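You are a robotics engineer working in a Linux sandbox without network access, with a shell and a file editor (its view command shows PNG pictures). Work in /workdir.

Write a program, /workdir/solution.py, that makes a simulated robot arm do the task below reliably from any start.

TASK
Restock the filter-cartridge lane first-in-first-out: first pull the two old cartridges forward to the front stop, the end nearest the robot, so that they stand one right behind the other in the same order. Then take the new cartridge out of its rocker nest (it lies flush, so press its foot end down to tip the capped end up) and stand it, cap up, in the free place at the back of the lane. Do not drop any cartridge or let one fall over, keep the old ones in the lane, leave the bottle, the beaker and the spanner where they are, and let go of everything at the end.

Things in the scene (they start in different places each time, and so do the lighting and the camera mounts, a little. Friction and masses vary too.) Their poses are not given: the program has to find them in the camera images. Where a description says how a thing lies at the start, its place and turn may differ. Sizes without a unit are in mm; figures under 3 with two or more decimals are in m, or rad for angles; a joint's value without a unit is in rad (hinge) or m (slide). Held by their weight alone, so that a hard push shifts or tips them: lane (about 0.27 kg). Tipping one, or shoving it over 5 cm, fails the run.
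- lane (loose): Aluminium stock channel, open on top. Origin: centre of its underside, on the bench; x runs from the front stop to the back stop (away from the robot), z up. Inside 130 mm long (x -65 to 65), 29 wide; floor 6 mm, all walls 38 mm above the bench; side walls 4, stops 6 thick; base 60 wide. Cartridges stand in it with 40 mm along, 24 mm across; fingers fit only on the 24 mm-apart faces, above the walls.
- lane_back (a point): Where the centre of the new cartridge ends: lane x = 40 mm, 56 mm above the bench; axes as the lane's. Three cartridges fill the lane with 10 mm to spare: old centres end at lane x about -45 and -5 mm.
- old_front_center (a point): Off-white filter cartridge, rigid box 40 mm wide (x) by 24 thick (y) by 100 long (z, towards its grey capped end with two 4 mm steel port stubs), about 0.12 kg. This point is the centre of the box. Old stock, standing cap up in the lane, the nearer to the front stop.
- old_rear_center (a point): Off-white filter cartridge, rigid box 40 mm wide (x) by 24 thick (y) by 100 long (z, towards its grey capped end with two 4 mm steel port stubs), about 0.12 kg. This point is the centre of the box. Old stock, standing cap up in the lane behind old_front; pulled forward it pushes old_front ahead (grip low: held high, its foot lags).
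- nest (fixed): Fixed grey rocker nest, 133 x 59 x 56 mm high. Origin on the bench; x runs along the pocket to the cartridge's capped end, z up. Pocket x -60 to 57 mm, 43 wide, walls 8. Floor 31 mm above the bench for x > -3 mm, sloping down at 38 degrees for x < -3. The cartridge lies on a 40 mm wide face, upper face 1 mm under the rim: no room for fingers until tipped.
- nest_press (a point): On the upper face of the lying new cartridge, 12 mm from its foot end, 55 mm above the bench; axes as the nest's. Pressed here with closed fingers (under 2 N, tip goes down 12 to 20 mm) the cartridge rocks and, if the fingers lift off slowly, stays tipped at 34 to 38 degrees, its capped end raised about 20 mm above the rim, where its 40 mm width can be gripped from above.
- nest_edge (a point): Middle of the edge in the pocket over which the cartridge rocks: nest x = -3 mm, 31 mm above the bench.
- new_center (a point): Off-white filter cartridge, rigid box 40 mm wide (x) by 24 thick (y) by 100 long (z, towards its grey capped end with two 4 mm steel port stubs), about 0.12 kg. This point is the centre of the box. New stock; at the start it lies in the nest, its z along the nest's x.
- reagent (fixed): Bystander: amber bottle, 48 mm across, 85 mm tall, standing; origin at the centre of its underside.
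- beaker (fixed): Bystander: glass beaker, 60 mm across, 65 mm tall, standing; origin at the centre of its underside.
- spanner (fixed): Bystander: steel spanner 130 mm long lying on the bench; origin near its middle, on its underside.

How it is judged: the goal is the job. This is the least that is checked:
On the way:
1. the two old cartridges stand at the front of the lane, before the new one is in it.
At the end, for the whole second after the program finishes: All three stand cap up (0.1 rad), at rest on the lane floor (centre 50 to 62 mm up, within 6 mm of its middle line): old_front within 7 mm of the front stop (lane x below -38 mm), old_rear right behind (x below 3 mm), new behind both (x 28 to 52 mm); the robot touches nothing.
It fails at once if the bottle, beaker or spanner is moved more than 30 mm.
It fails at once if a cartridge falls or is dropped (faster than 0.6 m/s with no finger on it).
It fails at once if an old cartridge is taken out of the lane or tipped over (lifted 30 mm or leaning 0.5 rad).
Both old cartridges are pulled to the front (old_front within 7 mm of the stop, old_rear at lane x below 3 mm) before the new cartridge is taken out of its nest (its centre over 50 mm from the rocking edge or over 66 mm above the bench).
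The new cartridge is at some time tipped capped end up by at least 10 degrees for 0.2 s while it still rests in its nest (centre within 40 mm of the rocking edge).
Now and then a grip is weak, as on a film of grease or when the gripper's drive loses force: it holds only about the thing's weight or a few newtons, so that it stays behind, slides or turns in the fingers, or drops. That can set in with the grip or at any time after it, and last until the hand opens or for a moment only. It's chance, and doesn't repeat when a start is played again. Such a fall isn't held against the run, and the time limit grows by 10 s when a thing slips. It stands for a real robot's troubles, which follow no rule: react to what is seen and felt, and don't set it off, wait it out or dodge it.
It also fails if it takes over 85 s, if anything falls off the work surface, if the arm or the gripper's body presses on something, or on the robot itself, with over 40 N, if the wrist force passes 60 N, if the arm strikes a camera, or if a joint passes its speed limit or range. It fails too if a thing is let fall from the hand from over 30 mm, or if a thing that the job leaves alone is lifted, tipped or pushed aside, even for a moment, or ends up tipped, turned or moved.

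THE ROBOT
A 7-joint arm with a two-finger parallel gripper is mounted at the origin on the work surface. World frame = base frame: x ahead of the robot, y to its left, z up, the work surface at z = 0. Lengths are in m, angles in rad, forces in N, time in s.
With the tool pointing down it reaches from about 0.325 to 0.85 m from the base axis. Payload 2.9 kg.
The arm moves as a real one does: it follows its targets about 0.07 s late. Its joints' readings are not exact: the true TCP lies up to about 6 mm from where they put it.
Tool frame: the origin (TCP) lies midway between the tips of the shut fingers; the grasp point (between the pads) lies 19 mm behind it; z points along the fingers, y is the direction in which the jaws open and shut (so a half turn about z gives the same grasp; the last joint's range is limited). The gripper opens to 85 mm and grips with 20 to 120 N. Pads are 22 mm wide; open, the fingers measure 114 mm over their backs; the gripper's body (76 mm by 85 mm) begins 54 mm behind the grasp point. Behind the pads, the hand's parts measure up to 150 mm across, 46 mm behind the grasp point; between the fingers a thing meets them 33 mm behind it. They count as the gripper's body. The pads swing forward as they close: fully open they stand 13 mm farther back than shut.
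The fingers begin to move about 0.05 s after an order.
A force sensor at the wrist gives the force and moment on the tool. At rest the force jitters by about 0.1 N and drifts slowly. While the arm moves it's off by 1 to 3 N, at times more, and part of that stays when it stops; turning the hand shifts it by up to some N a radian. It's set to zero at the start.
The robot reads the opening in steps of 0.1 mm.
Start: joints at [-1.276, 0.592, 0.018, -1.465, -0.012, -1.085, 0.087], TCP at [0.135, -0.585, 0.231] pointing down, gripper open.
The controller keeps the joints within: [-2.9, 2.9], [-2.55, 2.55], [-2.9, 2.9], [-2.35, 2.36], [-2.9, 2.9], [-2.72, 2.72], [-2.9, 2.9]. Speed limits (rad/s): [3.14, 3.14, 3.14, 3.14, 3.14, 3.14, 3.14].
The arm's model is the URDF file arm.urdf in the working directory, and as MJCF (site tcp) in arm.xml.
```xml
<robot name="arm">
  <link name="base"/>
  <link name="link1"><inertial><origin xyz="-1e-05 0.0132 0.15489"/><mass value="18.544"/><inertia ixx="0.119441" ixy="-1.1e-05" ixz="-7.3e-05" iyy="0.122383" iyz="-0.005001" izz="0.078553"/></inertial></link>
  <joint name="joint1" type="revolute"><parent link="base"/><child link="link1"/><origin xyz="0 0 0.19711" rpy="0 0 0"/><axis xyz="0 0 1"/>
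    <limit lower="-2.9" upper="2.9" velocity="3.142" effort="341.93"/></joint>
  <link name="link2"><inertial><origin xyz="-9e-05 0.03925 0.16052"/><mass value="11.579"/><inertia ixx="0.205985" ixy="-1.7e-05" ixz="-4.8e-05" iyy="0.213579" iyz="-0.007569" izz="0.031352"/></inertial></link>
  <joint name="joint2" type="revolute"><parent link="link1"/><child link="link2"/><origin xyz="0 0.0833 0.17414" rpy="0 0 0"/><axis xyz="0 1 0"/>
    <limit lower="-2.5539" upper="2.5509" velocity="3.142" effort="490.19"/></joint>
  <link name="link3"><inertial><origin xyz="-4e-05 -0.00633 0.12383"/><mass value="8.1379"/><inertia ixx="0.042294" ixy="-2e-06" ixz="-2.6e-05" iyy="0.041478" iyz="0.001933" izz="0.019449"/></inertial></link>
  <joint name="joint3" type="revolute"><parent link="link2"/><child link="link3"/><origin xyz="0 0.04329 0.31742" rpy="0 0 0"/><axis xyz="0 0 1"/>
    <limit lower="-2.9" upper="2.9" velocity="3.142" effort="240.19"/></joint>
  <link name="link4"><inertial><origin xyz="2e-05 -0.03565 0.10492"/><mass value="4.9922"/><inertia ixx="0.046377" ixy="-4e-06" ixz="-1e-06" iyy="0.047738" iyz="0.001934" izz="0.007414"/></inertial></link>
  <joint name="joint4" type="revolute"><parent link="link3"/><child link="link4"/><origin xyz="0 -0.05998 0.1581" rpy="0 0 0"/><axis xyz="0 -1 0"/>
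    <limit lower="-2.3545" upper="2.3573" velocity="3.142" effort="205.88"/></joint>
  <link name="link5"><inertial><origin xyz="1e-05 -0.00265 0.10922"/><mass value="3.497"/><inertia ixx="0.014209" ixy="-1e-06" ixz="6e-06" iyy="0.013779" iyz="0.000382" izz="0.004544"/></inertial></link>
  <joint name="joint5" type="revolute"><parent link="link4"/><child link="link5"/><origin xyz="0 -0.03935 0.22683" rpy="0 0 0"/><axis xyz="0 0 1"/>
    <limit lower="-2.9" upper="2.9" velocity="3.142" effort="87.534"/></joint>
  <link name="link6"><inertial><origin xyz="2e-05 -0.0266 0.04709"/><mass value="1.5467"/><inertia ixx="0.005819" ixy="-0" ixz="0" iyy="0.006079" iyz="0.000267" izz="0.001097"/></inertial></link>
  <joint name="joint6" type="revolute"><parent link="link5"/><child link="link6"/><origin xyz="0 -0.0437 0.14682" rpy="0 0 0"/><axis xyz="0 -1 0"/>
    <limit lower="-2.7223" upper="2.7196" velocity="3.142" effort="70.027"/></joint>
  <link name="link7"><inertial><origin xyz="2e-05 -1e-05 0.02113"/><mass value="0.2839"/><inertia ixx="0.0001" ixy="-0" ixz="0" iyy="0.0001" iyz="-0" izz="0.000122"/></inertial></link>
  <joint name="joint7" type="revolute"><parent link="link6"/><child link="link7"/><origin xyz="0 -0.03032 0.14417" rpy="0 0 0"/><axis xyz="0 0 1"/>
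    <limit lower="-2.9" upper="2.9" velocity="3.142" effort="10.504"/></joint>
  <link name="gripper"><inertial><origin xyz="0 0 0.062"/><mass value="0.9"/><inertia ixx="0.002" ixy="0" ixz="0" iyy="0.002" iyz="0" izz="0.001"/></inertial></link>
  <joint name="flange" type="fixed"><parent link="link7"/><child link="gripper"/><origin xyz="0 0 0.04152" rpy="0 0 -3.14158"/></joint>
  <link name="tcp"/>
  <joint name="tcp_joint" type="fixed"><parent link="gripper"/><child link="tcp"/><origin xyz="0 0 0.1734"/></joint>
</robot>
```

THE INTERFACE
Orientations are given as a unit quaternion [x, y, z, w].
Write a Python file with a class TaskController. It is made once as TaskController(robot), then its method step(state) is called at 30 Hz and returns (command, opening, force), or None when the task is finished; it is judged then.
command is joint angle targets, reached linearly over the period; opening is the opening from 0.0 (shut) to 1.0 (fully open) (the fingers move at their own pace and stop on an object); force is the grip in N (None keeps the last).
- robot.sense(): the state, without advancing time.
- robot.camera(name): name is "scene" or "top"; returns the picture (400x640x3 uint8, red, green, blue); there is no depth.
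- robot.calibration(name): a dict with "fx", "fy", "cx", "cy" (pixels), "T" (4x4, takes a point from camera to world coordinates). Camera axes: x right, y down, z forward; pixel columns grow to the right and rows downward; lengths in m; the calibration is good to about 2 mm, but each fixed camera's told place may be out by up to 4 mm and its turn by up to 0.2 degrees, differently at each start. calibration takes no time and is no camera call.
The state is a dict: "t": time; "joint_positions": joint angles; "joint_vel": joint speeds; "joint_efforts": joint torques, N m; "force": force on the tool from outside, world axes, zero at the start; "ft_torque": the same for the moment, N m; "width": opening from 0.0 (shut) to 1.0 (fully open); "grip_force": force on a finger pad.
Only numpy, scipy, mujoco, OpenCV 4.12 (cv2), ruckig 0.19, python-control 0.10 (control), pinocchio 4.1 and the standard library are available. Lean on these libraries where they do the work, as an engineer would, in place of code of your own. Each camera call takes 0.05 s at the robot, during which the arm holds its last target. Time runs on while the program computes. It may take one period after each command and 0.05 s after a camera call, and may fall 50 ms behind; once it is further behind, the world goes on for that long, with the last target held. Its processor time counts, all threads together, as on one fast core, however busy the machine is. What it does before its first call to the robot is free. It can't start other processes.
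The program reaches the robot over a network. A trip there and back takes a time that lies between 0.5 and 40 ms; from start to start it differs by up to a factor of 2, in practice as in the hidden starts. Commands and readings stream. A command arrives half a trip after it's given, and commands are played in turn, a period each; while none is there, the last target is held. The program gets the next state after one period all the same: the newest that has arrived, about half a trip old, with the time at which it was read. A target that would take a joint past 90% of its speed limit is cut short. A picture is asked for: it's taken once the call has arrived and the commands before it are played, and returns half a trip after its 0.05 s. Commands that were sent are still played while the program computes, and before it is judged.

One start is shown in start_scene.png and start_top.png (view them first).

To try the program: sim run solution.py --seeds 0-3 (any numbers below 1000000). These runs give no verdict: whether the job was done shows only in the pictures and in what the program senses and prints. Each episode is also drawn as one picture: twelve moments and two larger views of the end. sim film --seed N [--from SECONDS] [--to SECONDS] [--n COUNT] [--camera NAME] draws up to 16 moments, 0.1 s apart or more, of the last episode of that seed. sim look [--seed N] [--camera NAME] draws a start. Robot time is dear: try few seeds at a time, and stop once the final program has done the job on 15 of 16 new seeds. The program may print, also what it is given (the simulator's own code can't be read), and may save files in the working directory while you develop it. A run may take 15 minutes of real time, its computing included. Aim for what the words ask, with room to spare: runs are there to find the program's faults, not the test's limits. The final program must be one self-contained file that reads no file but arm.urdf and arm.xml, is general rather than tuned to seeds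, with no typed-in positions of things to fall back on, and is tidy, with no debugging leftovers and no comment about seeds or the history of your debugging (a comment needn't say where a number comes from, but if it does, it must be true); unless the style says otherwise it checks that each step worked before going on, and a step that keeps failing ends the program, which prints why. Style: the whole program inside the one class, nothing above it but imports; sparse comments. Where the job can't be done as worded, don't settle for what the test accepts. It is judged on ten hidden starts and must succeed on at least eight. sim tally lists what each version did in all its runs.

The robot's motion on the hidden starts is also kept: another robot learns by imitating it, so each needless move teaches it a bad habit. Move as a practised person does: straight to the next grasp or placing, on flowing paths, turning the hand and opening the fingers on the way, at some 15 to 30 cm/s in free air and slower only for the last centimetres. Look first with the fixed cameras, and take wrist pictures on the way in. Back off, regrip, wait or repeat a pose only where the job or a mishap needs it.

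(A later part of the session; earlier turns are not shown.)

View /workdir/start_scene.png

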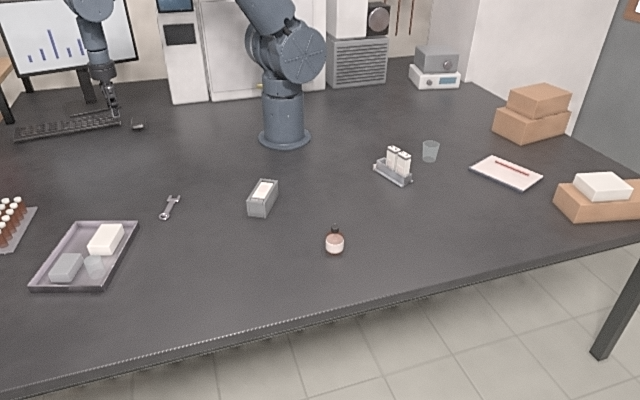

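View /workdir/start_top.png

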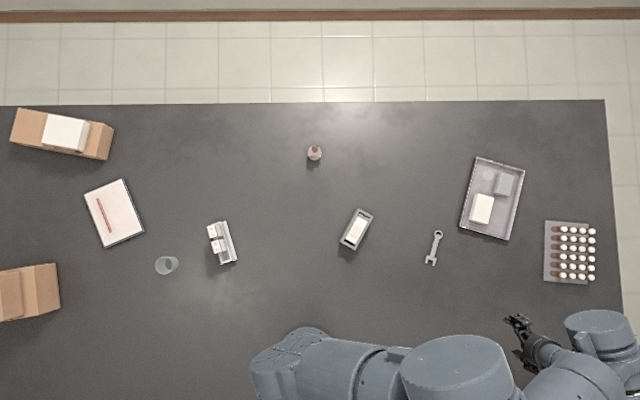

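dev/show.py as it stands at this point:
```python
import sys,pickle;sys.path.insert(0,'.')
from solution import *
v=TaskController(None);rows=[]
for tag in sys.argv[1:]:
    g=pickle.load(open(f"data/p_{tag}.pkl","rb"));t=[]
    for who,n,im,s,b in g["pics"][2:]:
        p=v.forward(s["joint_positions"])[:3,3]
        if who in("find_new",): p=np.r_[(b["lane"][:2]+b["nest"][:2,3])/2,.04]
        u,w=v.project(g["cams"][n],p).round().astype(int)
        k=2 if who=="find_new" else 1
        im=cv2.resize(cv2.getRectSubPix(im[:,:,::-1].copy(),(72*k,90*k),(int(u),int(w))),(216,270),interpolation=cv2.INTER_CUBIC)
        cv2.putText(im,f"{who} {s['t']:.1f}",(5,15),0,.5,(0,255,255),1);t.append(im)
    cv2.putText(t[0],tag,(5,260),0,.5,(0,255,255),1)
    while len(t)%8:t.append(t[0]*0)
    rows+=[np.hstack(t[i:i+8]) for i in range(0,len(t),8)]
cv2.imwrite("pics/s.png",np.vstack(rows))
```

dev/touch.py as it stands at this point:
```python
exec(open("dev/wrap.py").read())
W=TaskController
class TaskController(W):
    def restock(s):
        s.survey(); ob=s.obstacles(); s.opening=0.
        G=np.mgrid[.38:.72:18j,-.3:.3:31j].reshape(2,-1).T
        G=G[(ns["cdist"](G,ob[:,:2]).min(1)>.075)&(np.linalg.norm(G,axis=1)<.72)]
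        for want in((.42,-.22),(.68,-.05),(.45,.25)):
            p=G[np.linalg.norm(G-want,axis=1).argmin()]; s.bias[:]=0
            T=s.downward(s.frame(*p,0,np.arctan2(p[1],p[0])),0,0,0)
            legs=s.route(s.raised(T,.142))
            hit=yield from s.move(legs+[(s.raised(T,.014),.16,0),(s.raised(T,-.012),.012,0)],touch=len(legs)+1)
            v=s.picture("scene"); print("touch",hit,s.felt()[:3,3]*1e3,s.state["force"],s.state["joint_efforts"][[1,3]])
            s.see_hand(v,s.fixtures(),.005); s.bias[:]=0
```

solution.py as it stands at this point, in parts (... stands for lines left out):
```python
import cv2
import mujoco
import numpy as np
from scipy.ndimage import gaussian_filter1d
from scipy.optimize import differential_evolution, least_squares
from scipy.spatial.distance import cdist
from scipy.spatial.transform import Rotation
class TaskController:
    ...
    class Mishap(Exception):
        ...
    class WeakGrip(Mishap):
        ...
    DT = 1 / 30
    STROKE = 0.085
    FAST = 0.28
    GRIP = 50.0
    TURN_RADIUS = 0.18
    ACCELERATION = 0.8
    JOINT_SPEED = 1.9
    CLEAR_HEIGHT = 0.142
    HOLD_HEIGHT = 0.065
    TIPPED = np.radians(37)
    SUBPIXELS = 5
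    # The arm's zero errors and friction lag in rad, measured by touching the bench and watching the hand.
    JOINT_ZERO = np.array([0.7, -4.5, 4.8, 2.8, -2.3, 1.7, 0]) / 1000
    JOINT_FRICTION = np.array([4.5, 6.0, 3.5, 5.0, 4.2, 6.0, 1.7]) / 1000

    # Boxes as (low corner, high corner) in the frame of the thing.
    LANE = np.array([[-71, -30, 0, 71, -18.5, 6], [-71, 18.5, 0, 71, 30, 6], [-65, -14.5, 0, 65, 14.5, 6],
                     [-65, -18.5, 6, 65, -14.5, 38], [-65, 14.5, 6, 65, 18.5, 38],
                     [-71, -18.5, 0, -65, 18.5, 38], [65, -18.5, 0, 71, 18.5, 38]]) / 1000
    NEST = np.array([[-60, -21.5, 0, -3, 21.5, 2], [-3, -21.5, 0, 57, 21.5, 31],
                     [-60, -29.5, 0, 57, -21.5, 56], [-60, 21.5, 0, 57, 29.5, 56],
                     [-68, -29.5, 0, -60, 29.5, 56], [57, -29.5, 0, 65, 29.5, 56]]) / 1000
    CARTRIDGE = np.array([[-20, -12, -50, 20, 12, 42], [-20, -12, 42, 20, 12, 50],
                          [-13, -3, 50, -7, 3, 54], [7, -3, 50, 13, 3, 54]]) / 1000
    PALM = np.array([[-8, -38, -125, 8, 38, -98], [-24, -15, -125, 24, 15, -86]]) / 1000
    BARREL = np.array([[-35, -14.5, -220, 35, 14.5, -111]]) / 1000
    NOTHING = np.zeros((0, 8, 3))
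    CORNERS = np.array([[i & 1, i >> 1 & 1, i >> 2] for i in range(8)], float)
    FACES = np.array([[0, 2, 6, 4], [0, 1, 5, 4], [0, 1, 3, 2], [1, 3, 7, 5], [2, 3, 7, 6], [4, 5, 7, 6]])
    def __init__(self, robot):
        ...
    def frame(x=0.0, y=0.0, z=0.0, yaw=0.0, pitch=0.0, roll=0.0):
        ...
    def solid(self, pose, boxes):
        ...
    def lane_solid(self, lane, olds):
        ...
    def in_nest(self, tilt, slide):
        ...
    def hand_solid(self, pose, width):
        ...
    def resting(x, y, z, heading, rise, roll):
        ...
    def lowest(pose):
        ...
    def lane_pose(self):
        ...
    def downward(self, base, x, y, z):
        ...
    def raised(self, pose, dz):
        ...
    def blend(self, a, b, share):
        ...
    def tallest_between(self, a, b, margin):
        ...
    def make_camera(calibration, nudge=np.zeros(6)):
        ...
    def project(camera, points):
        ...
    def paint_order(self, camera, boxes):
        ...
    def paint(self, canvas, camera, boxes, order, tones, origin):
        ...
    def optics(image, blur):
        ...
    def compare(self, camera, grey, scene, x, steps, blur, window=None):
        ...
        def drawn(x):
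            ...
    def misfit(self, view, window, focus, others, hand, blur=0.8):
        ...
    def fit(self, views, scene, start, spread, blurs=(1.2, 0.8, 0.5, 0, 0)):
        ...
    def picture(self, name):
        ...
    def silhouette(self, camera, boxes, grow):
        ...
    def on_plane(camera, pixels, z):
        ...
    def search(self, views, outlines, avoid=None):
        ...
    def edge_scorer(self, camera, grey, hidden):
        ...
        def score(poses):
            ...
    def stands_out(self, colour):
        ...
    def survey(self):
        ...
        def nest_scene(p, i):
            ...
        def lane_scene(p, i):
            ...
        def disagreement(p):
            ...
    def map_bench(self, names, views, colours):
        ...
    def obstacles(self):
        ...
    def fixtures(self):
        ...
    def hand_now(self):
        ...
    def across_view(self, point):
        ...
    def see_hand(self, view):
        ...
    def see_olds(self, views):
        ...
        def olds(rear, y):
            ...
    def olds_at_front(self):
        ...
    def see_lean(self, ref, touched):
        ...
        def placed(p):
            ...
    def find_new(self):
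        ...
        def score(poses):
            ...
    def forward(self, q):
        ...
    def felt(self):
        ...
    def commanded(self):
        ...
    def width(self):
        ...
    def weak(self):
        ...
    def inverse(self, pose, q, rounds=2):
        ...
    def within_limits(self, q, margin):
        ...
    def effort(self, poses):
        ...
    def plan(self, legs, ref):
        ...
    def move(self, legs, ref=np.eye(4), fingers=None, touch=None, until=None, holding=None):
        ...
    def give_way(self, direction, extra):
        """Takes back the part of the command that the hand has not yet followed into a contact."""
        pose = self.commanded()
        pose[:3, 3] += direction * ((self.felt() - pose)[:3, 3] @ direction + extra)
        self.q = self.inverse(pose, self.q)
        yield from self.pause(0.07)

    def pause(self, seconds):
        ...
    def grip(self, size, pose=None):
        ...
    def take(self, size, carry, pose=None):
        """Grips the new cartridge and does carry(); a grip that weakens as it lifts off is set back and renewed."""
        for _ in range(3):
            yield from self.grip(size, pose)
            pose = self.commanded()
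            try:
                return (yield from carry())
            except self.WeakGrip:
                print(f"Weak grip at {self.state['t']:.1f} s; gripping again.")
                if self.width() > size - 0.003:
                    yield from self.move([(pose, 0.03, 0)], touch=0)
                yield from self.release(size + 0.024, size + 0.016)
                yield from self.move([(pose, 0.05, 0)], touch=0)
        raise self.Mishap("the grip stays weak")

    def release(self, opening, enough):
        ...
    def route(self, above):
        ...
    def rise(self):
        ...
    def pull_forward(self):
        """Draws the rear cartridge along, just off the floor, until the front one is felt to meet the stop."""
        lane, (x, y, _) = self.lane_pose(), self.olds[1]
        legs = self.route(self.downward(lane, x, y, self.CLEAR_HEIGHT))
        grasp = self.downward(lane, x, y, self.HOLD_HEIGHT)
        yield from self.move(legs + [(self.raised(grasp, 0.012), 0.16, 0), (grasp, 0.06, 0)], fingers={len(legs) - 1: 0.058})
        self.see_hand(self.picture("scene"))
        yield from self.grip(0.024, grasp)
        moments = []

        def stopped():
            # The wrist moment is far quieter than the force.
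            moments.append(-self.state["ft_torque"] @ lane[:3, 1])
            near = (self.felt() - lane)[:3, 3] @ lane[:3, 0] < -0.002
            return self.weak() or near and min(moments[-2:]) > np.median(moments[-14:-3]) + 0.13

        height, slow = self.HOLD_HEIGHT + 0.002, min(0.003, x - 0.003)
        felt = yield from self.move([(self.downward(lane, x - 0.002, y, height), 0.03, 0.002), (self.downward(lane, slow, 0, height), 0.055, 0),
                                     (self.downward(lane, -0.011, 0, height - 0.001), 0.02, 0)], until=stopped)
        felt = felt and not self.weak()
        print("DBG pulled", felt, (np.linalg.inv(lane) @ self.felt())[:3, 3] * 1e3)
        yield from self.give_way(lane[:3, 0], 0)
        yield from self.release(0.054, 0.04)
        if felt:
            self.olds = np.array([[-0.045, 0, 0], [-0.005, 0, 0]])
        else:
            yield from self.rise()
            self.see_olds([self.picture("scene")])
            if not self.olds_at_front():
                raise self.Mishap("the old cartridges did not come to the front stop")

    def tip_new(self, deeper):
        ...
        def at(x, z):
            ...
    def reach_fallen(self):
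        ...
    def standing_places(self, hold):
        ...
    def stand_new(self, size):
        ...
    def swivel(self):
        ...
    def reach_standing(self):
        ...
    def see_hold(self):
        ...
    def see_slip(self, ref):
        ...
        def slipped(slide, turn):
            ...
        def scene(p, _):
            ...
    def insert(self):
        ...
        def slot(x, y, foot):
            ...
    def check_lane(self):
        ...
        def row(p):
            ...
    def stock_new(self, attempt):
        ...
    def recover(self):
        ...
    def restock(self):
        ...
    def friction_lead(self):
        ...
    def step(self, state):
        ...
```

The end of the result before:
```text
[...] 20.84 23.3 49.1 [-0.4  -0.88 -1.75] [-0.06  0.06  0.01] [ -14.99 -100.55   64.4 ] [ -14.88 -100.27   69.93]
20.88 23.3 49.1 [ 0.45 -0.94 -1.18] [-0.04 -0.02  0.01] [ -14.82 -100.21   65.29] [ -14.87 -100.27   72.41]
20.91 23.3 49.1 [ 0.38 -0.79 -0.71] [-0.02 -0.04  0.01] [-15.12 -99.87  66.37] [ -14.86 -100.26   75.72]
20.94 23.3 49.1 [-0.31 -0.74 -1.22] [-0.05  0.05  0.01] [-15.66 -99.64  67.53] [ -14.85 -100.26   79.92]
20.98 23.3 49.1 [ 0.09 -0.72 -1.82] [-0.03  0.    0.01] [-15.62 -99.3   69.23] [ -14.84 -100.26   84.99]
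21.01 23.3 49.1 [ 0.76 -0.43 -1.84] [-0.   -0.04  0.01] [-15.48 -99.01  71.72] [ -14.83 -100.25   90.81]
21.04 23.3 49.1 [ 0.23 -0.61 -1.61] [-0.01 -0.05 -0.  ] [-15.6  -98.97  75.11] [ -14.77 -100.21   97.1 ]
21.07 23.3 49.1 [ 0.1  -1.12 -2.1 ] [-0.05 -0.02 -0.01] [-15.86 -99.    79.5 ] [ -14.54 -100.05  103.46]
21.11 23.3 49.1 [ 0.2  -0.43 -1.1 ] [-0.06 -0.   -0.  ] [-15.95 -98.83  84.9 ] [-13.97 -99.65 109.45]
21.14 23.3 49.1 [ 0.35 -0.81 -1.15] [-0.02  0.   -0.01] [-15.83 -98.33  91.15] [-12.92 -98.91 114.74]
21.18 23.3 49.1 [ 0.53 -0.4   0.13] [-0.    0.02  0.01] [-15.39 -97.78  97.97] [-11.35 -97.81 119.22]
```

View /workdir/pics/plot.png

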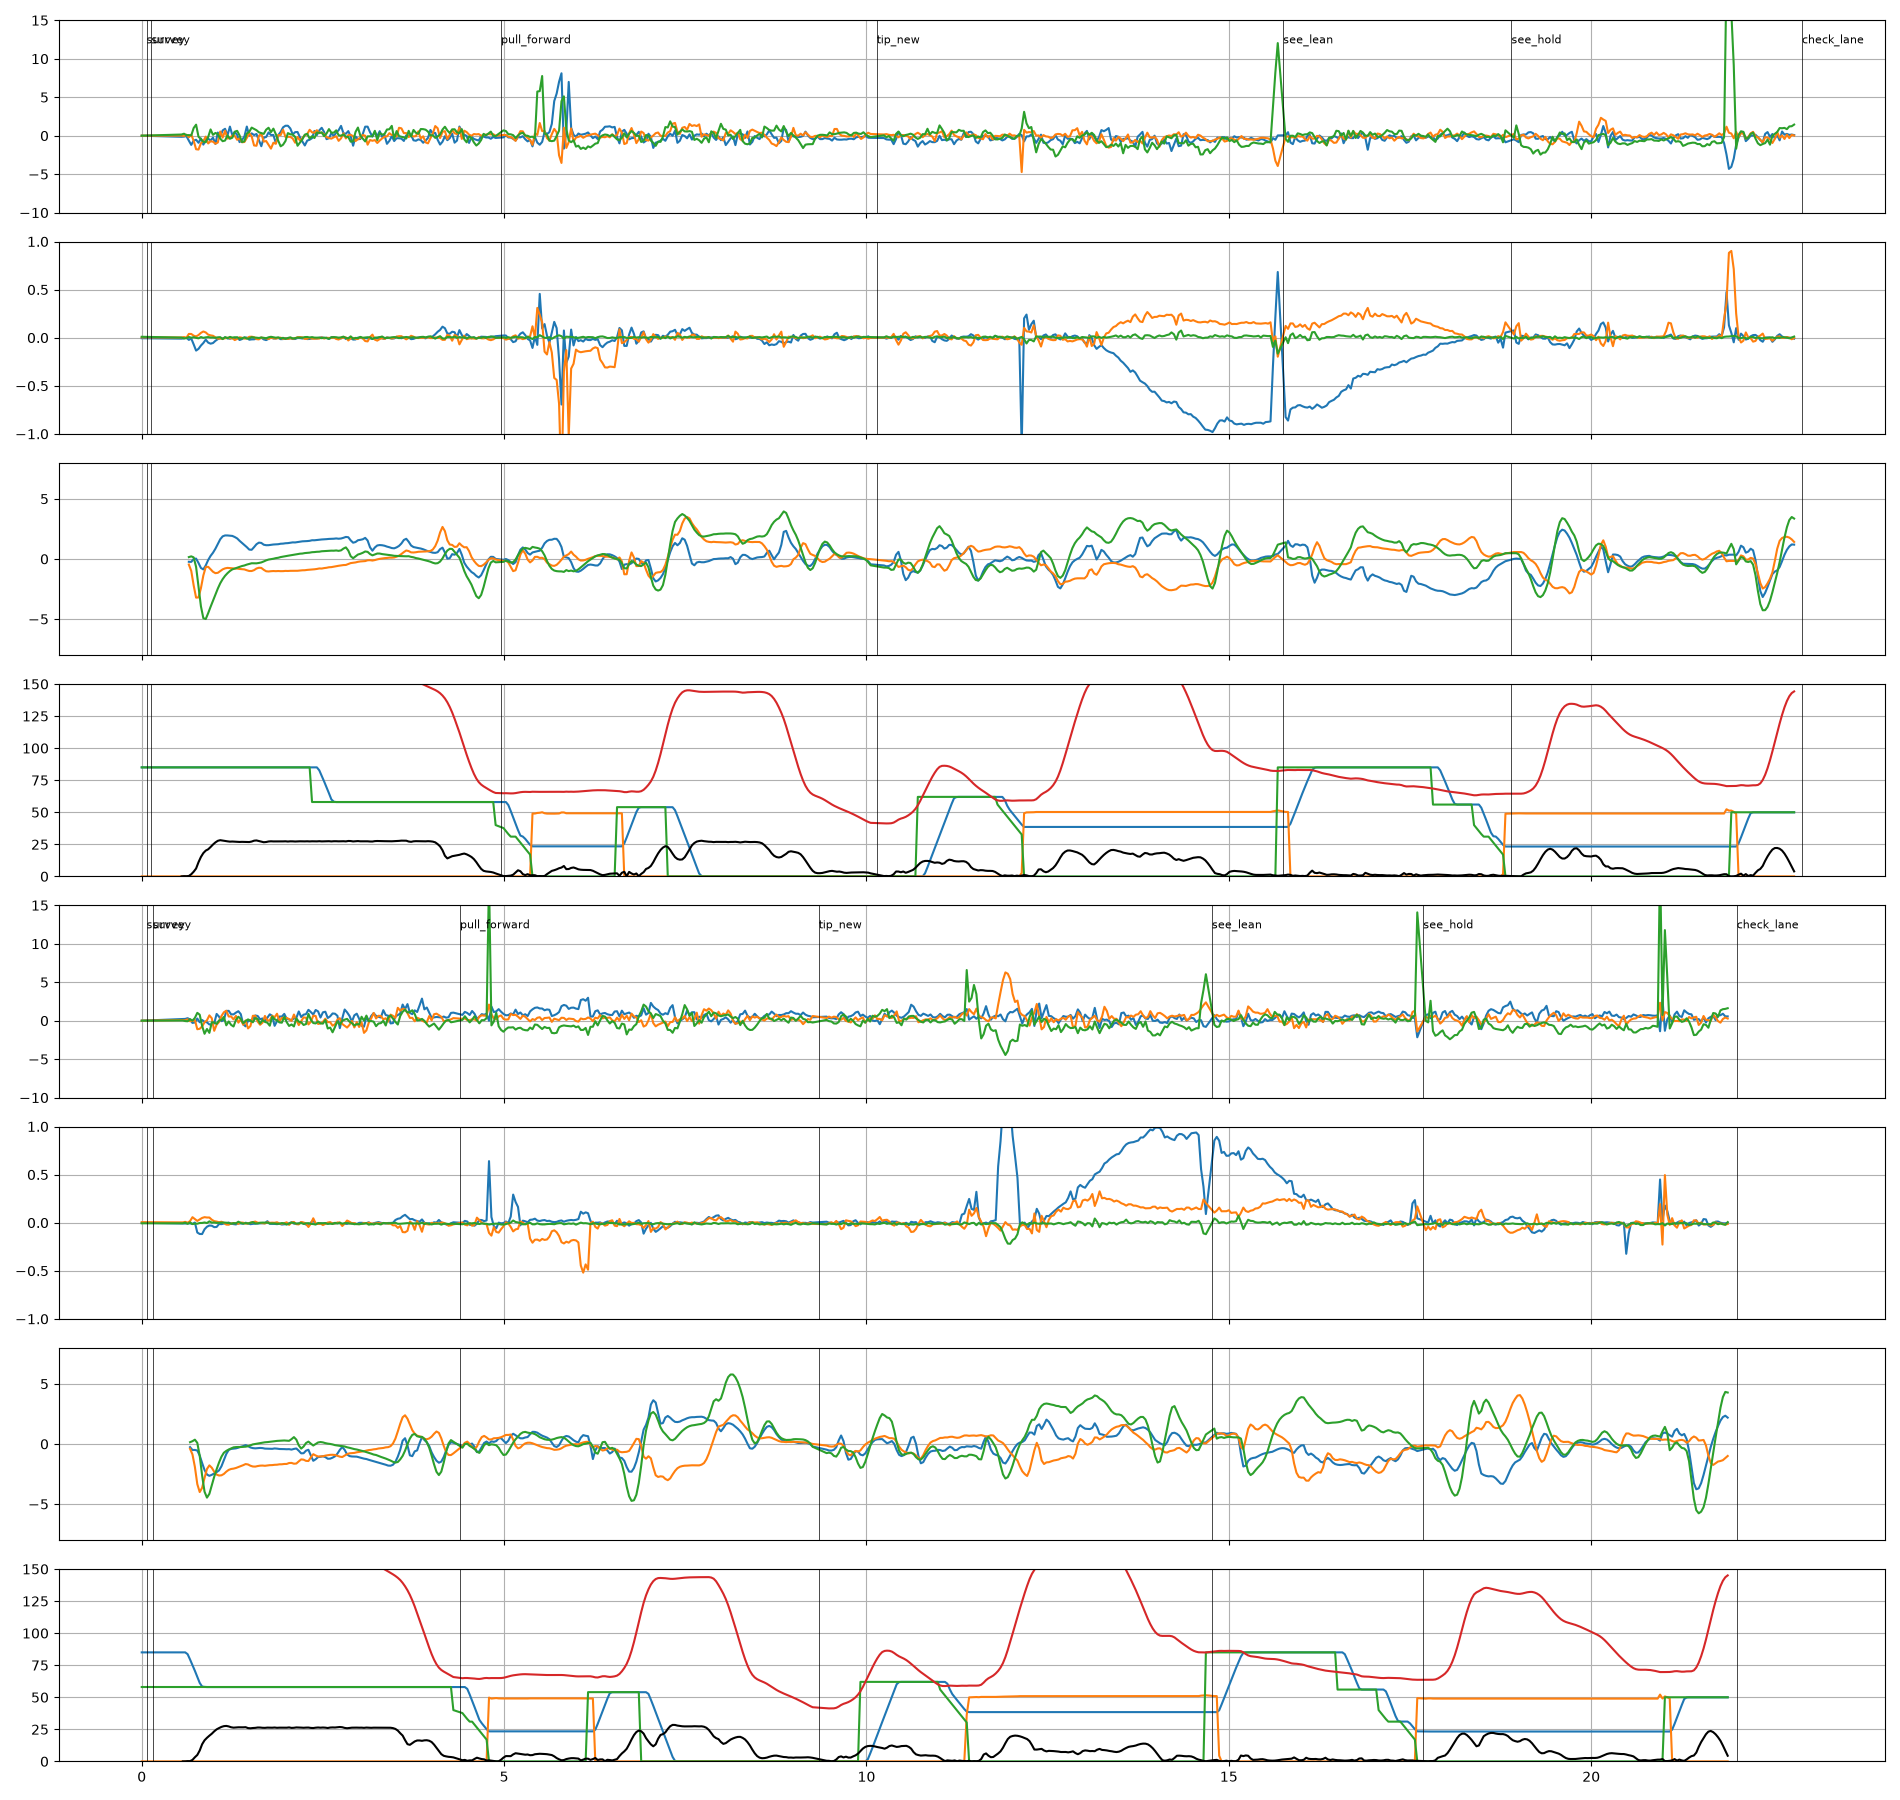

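```bash
cd /workdir; python - <<'E'
exec(open('dev/ed.py').read())
rep('np.radians(37)','np.radians(35.5)')
rep('''            pose = self.commanded()
            try:''','''            gripped = self.q
            try:''')
rep('''                if self.width() > size - 0.003:''','''                pose = self.forward(gripped)
                if self.width() > size - 0.003:''')
rep('@ lane[:3, 0] < -0.002','@ lane[:3, 0] < 0')
cut('        height, slow = ','        felt = felt and','''        height, slow = self.HOLD_HEIGHT + 0.003, min(0.005, x - 0.003)
        felt = yield from self.move([(self.downward(lane, x, y, height), 0.025, 0.001), (self.downward(lane, slow, 0, height), 0.055, 0),
                                     (self.downward(lane, -0.011, 0, height - 0.002), 0.022, 0)], until=stopped)
''')
save()
E
python - <<'E'
import pickle
print({"%05d"%(pickle.load(open(f"/workdir/data/s{i}.pkl","rb"))["top_cal"]["T"][0,3]*1e5):i for i in range(12)},file=open("/workdir/dev/tags.txt","w"))
E
cat dev/tags.txt
cat > dev/meddle.py <<'E'
exec(open("dev/wrap.py").read())
W=TaskController
TAGS=eval(open("dev/tags.txt").read());MODES=eval(open("dev/modes.txt").read())
class TaskController(W):
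    t0=None
    def start(s,name):
        if s.t0 is None and MODES[TAGS[s.tag]][0]==name: s.t0=s.state["t"]
    def stand_new(s,size): s.start("stand"); return (yield from super().stand_new(size))
    def insert(s): s.start("insert"); return (yield from super().insert())
    def grip(s,*a):
        yield from super().grip(*a); s.start("pull")
    def active(s,t,tail=0):
        m=MODES[TAGS[s.tag]]; return s.t0 is not None and m[1]<t-s.t0<m[1]+m[2]+tail
    def weak(s): return super().weak() and not s.active(s.state["t"],.35)
    def meddle(s,out):
        if s.active(s.state["t"]) and out[1]==0: return out[0],MODES[TAGS[s.tag]][3]/85,out[2]
        return out
E
echo '{0:("stand",.65,.3,46),1:("stand",1.3,.3,46),2:("stand",1.9,.3,46),3:("insert",.9,.3,30)}' > dev/modes.txt
sim run dev/meddle.py --seeds 0-3 | grep -v -e survey -e "DBG hand" -e "DBG grip" -e drawn | cut -c1-420; python dev/show.py 44207 42704 43672 44998
```

View /workdir/pics/s.png

```text
{'44207': 0, '42704': 1, '43672': 2, '44998': 3, '42769': 4, '43596': 5, '46401': 6, '42434': 7, '45800': 8, '43510': 9, '46266': 10, '43406': 11}
seed 0: ran (37.85 s, 1.04 s of it while the program computed)
  peaks (forces smoothed over 0.04 s; joint_speed as a share of its limit): {'wrist_N': 7.28, 'joint_speed': 0.6}
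  printed:
    tag 44207
    DBG pulled True [-4.858  0.06  66.775]
    DBG press [-0.826 -0.737 -0.195] [-0.044  0.     0.042]
    DBG olds [ 658.879  -78.928 -295.054   -5.054    1.48 ] 0.3473171620383767
    DBG place [-0.12  0.1   0.05]
    Mishap at 12.9 s: the cartridge slipped from the fingers.
    DBG olds [ 658.089  -78.438 -301.055   -3.62     0.876] 0.3336246398234235
    DBG blobs [  0 378   0   0   0   0   0   0   0   0   0   0   0   0   0   0   0   0   0   0   0   0   0   0   0   0   0   0   0   0   0   0   0]
    DBG found [(950, array([ 0.591,  0.16 ,  0.012, -2.962,  0.   ,  0.   ])), (661, array([ 0.589,  0.15 ,  0.02 , -2.942,  0.   ,  1.571])), (249, array([0.564, 0.15 , 0.05 , 1.793, 1.571, 0.   ])), (1019, array([0.589, 0.156, 0.056, 0.207, 0.05 , 0.215])), (894, array([0.587, 0.153, 0.061, 0.177, 0.025, 0.421]))] [1010.46   736.858]
    DBG at [0.588 0.154 0.043] [0.985 0.173 0.   ] [-0.173  0.985  0.   ]
    DBG press [-2.32  -0.384  0.738] [-0.045  0.     0.04 ]
    DBG olds [ 658.843  -78.713 -301.055   -5.131    0.842] 0.3628739555064511
    DBG place [-0.12  0.1   0.05]
    DBG stood False [0.574 0.052 0.044]
    DBG lean -0.4 140.49549652636532 73.34293513600655
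    DBG new [ 0.    -1.691  2.796 25.267] 0.4939674516527622
    The cartridge has turned in the fingers; righting it.
    DBG stood False [0.574 0.052 0.044]
    DBG lean -0.040000000000000036 311.81466205755413 311.81466205755413
    DBG new [ 0.    -0.676 12.329  1.768] 0.5734568558338895
    The cartridge has turned in the fingers; righting it.
    DBG stood False [0.574 0.052 0.044]
    DBG lean 0.0 370.14672917469994 370.14672917469994
    DBG new [ 0.     0.325  8.583 19.252] 0.39721603569186803
    DBG regrip [ 1.297 -1.111  0.   ] [-0.879 -0.58 ] 0.36342373667086797
    DBG placed 0.005943112429347072
    DBG end [659.064 -78.583  -7.674   1.273  41.157  -1.501] 0.4110009404851889 [448. 678.]
    Done: the lane is restocked.
seed 1: ran (40.48 s, 2.26 s of it while the program computed)
  peaks (forces smoothed over 0.04 s; joint_speed as a share of its limit): {'wrist_N': 24.13, 'joint_speed': 0.61}
  printed:
    tag 42704
    DBG pulled True [-3.307  0.16  66.928]
    DBG press [ 0.151  0.677 -0.454] [-0.044  0.     0.042]
    DBG olds [528.734 158.508 270.996  -2.592  -2.263] 0.4898013194529688
    DBG place [-0.015 -0.115  0.05 ]
    Mishap at 13.6 s: the cartridge slipped from the fingers.
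    DBG olds [528.275 158.291 250.609  -3.6    -1.376] 0.36120725435568857
    DBG blobs [  0 228   0   0   0   0   0   0   0   0   0   0   0   0   0   0   0   0   0   0   0   0   0   0   0   0   0   0   0   0   0   0   0   0   0   0   0   0   0   0   0   0   0   0   0   0]
    DBG found [(814, array([ 0.595,  0.036,  0.012, -2.427,  0.   ,  0.   ])), (1232, array([0.59 , 0.042, 0.02 , 0.729, 0.   , 1.571])), (388, array([0.595, 0.049, 0.05 , 2.276, 1.571, 0.   ])), (895, array([ 0.589,  0.046,  0.023, -2.429,  0.001,  0.149])), (999, array([0.594, 0.041, 0.021, 0.697, 0.013, 1.464]))] [508.662 158.389]
    DBG ends [np.float64(849.2377680449085), np.float64(954.3983807655611)]
    DBG at [0.591 0.041 0.02 ] [0.753 0.658 0.   ] [-0. -0.  1.]
    DBG place [ 0.03 -0.13  0.05]
    DBG stood True [0.59  0.039 0.048]
    DBG lean 0.0 272.4862329444731 272.4862329444731
    DBG new [0.027 1.162 0.    3.627] 0.8623580989492543
    Mishap at 24.3 s: a move lies out of the arm's reach.
    DBG olds [528.187 158.256 250.036  -3.495  -1.383] 0.36265672793413317
    DBG blobs [  0   0 142   0   0   0   0   0   0   0   0   0   0   0   0   0   0   0   0   0   0   0   0   0   0   0   0   0   0   0   0   0   0   0   0   0   0   0   0   0   0   0   0   0   0   0   0]
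    DBG found [(356, array([ 0.592,  0.067,  0.012, -1.39 ,  0.   ,  0.   ])), (284, array([ 0.564,  0.039,  0.02 , -0.376,  0.   ,  1.571])), (783, array([0.591, 0.039, 0.05 , 0.183, 1.571, 0.   ])), (659, array([0.591, 0.039, 0.046, 0.065, 1.538, 0.129])), (655, array([0.593, 0.038, 0.051, 1.449, 1.564, 1.875]))] [509.421 131.517]
    DBG ends [np.float64(582.4499575301155)]
    DBG at [0.591 0.039 0.05 ] [0. 0. 1.] [-0.254  0.967  0.   ]
    DBG regrip [-3.025  1.855  0.   ] [ 0.052 -0.724] 0.5175376145068427
    DBG placed 0.03747967049443302
    DBG hover [ 0.  -0.1] [ -0.412 -59.293  -1.391] [ 1.62  -0.035  0.   ] 0.5694559239471271
    The cartridge met the lane's rim; trying again.
    DBG placed 0.03530407548643641
    DBG hover [0. 0.] [ 1.643 10.018 -0.564] [0.008 0.114 0.   ] 0.5476357470453287
    The cartridge met the lane's rim; trying again.
    DBG placed 0.0054627295576778895
    DBG end [530.449 158.239  -3.252  -2.095  43.814  -1.003] 0.5113738310094074 [719. 927.]
    Done: the lane is restocked.
seed 2: stopped at 23.83 s: the arm or the gripper's body pressed on something with over 40 N (arm wrist1 on beaker_c10) (23.83 s, 1.11 s of it while the program computed)
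  peaks (forces smoothed over 0.04 s; joint_speed as a share of its limit): {'wrist_N': 9.97, 'joint_speed': 0.58}
  printed:
    tag 43672
    DBG pulled True [-4.905  0.144 66.829]
    DBG press [ 0.174 -0.237 -0.55 ] [-0.044 -0.     0.042]
    DBG olds [ 563.97   -92.905 -247.326   -5.015    1.178] 0.41750142703051346
    DBG place [-0.015  0.1    0.05 ]
    Mishap at 14.0 s: the cartridge slipped from the fingers.
    DBG olds [ 562.528  -92.934 -266.015   -3.325    1.213] 0.43743254935231757
    DBG blobs [ 65  81 231   0   0   0   0   0   0   0   0   0   0   0   0   0   0   0   0   0   0   0   0   0   0   0]
    DBG found [(786, array([0.521, 0.009, 0.012, 0.589, 0.   , 0.   ])), (1357, array([ 0.516,  0.017,  0.02 , -2.571,  0.   ,  1.571])), (499, array([0.537, 0.032, 0.05 , 2.163, 1.571, 0.   ])), (793, array([ 0.517,  0.013,  0.025, -2.489,  0.09 , -0.229])), (1146, array([ 0.517,  0.017,  0.023, -2.563,  0.023,  1.536]))] [476.705  69.415]
    DBG ends [np.float64(585.639706047587), np.float64(716.5901881816542)]
    DBG at [0.515 0.016 0.02 ] [-0.839 -0.544  0.   ] [0. 0. 1.]
    DBG place [-0.06  0.1   0.05]
seed 3: ran (57.2 s, 2.94 s of it while the program computed)
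  peaks (forces smoothed over 0.04 s; joint_speed as a share of its limit): {'wrist_N': 15.05, 'joint_speed': 0.6}
  printed:
    tag 44998
    DBG pulled True [-5.759  0.103 66.729]
    DBG press [-0.403 -0.161 -0.798] [-0.044  0.001  0.042]
    DBG olds [563.727 217.826  51.274  -6.23    0.202] 0.3785619508075781
    DBG place [ 0.015 -0.115  0.05 ]
    DBG stood True [0.584 0.103 0.052]
    DBG lean -0.040000000000000036 436.1557740943069 436.1557740943069
    DBG new [ -0.205  -3.858   0.    -28.221] 0.4637523355076055
    DBG regrip [-2.585 -2.222  0.   ] [ 2.441 -2.388] 0.43801477784735626
    Mishap at 20.4 s: the cartridge slipped from the fingers.
    DBG olds [566.423 220.133  44.228  -8.871  -1.456] 0.6811354413746235
    DBG blobs [77  0 21  0  0  0  0  0  0  0  0  0  0  0  0  0  0  0  0  0  0  0  0  0]
    DBG found [(374, array([ 0.619,  0.2  ,  0.012, -1.534,  0.   ,  0.   ])), (222, array([0.611, 0.202, 0.02 , 1.581, 0.   , 1.571])), (258, array([0.607, 0.155, 0.05 , 1.549, 1.571, 0.   ])), (307, array([0.62 , 0.2  , 0.043, 1.563, 0.579, 0.069])), (335, array([ 0.614,  0.162,  0.056, -2.074,  1.415,  0.519]))] [522.425 240.926]
    DBG at [ 0.598 -0.148  0.043] [ 1.    -0.028  0.   ] [0.028 1.    0.   ]
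    DBG press [-0.263  0.053 -0.673] [-0.044 -0.     0.04 ]
    DBG olds [565.519 220.903  44.228  -9.278  -2.089] 0.7269570422340828
    Mishap at 29.7 s: the fingers did not close on the cartridge.
    DBG olds [566.996 219.845  41.773  -9.475  -1.16 ] 0.6836864679164882
    DBG blobs [ 0 55  0  0  0  0  0  0  0  0  0  0  0  0  0  0  0  0  0  0  0  0  0  0  0  0]
    DBG found [(294, array([ 0.597, -0.151,  0.012,  3.086,  0.   ,  0.   ])), (338, array([ 0.6  , -0.155,  0.02 ,  3.066,  0.   ,  1.571])), (266, array([ 0.624, -0.155,  0.05 ,  1.321,  1.571,  0.   ])), (380, array([ 0.613, -0.157,  0.074, -2.934,  0.652, -0.145])), (374, array([ 0.607, -0.15 ,  0.059, -0.062,  0.017,  0.341]))] [519.819 230.367]
    DBG at [ 0.598 -0.148  0.043] [ 1.    -0.028  0.   ] [0.028 1.    0.   ]
    DBG press [ 0.114  0.151 -0.189] [-0.044  0.001  0.039]
    DBG olds [565.822 220.366  41.773  -9.278  -1.627] 0.7236512114382724
    Mishap at 38.5 s: the fingers did not close on the cartridge.
    DBG olds [566.733 220.411  46.03   -9.613  -1.738] 0.6799905066089704
    DBG blobs [ 0 59  0  0  0  0  0  0  0  0  0  0  0  0  0  0  0  0  0  0  0  0  0  0  0  0]
    DBG found [(301, array([ 0.6  , -0.151,  0.012, -0.042,  0.   ,  0.   ])), (345, array([ 0.598, -0.155,  0.02 , -0.082,  0.   ,  1.571])), (260, array([ 0.624, -0.155,  0.05 ,  1.308,  1.571,  0.   ])), (332, array([ 0.594, -0.15 ,  0.048,  3.093,  0.08 ,  0.026])), (389, array([ 0.615, -0.155,  0.08 , -2.938,  0.87 ,  2.759]))] [531.714 244.423]
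    DBG at [ 0.598 -0.148  0.043] [ 1.    -0.028  0.   ] [0.028 1.    0.   ]
    DBG press [-0.176 -0.275 -0.565] [-0.044  0.001  0.039]
    DBG olds [565.9   220.576  46.03   -9.801  -1.515] 0.7682757024646748
    Mishap at 47.2 s: the fingers did not close on the cartridge.
    DBG olds [565.842 220.329  45.148  -9.052  -1.657] 0.6816441776521096
    DBG blobs [ 0 60  0  0  0  0  0  0  0  0  0  0  0  0  0  0  0  0  0  0  0  0  0  0  0  0  0]
    DBG found [(303, array([ 0.599, -0.151,  0.012,  3.106,  0.   ,  0.   ])), (337, array([ 0.599, -0.155,  0.02 ,  3.063,  0.   ,  1.571])), (271, array([ 0.623, -0.155,  0.05 ,  1.299,  1.571,  0.   ])), (334, array([ 0.592, -0.15 ,  0.079,  3.059,  0.58 , -0.071])), (338, array([ 0.611, -0.152,  0.081, -2.621,  1.043,  2.246]))] [530.356 243.724]
    DBG at [ 0.598 -0.148  0.043] [ 1.    -0.028  0.   ] [0.028 1.    0.   ]
    DBG press [-0.097 -0.048 -0.279] [-0.044  0.001  0.039]
    DBG olds [566.051 220.29   45.148  -9.726  -1.45 ] 0.770033510625713
    Mishap at 55.9 s: the fingers did not close on the cartridge.
    Giving up: the fingers did not close on the cartridge.
4 run
```

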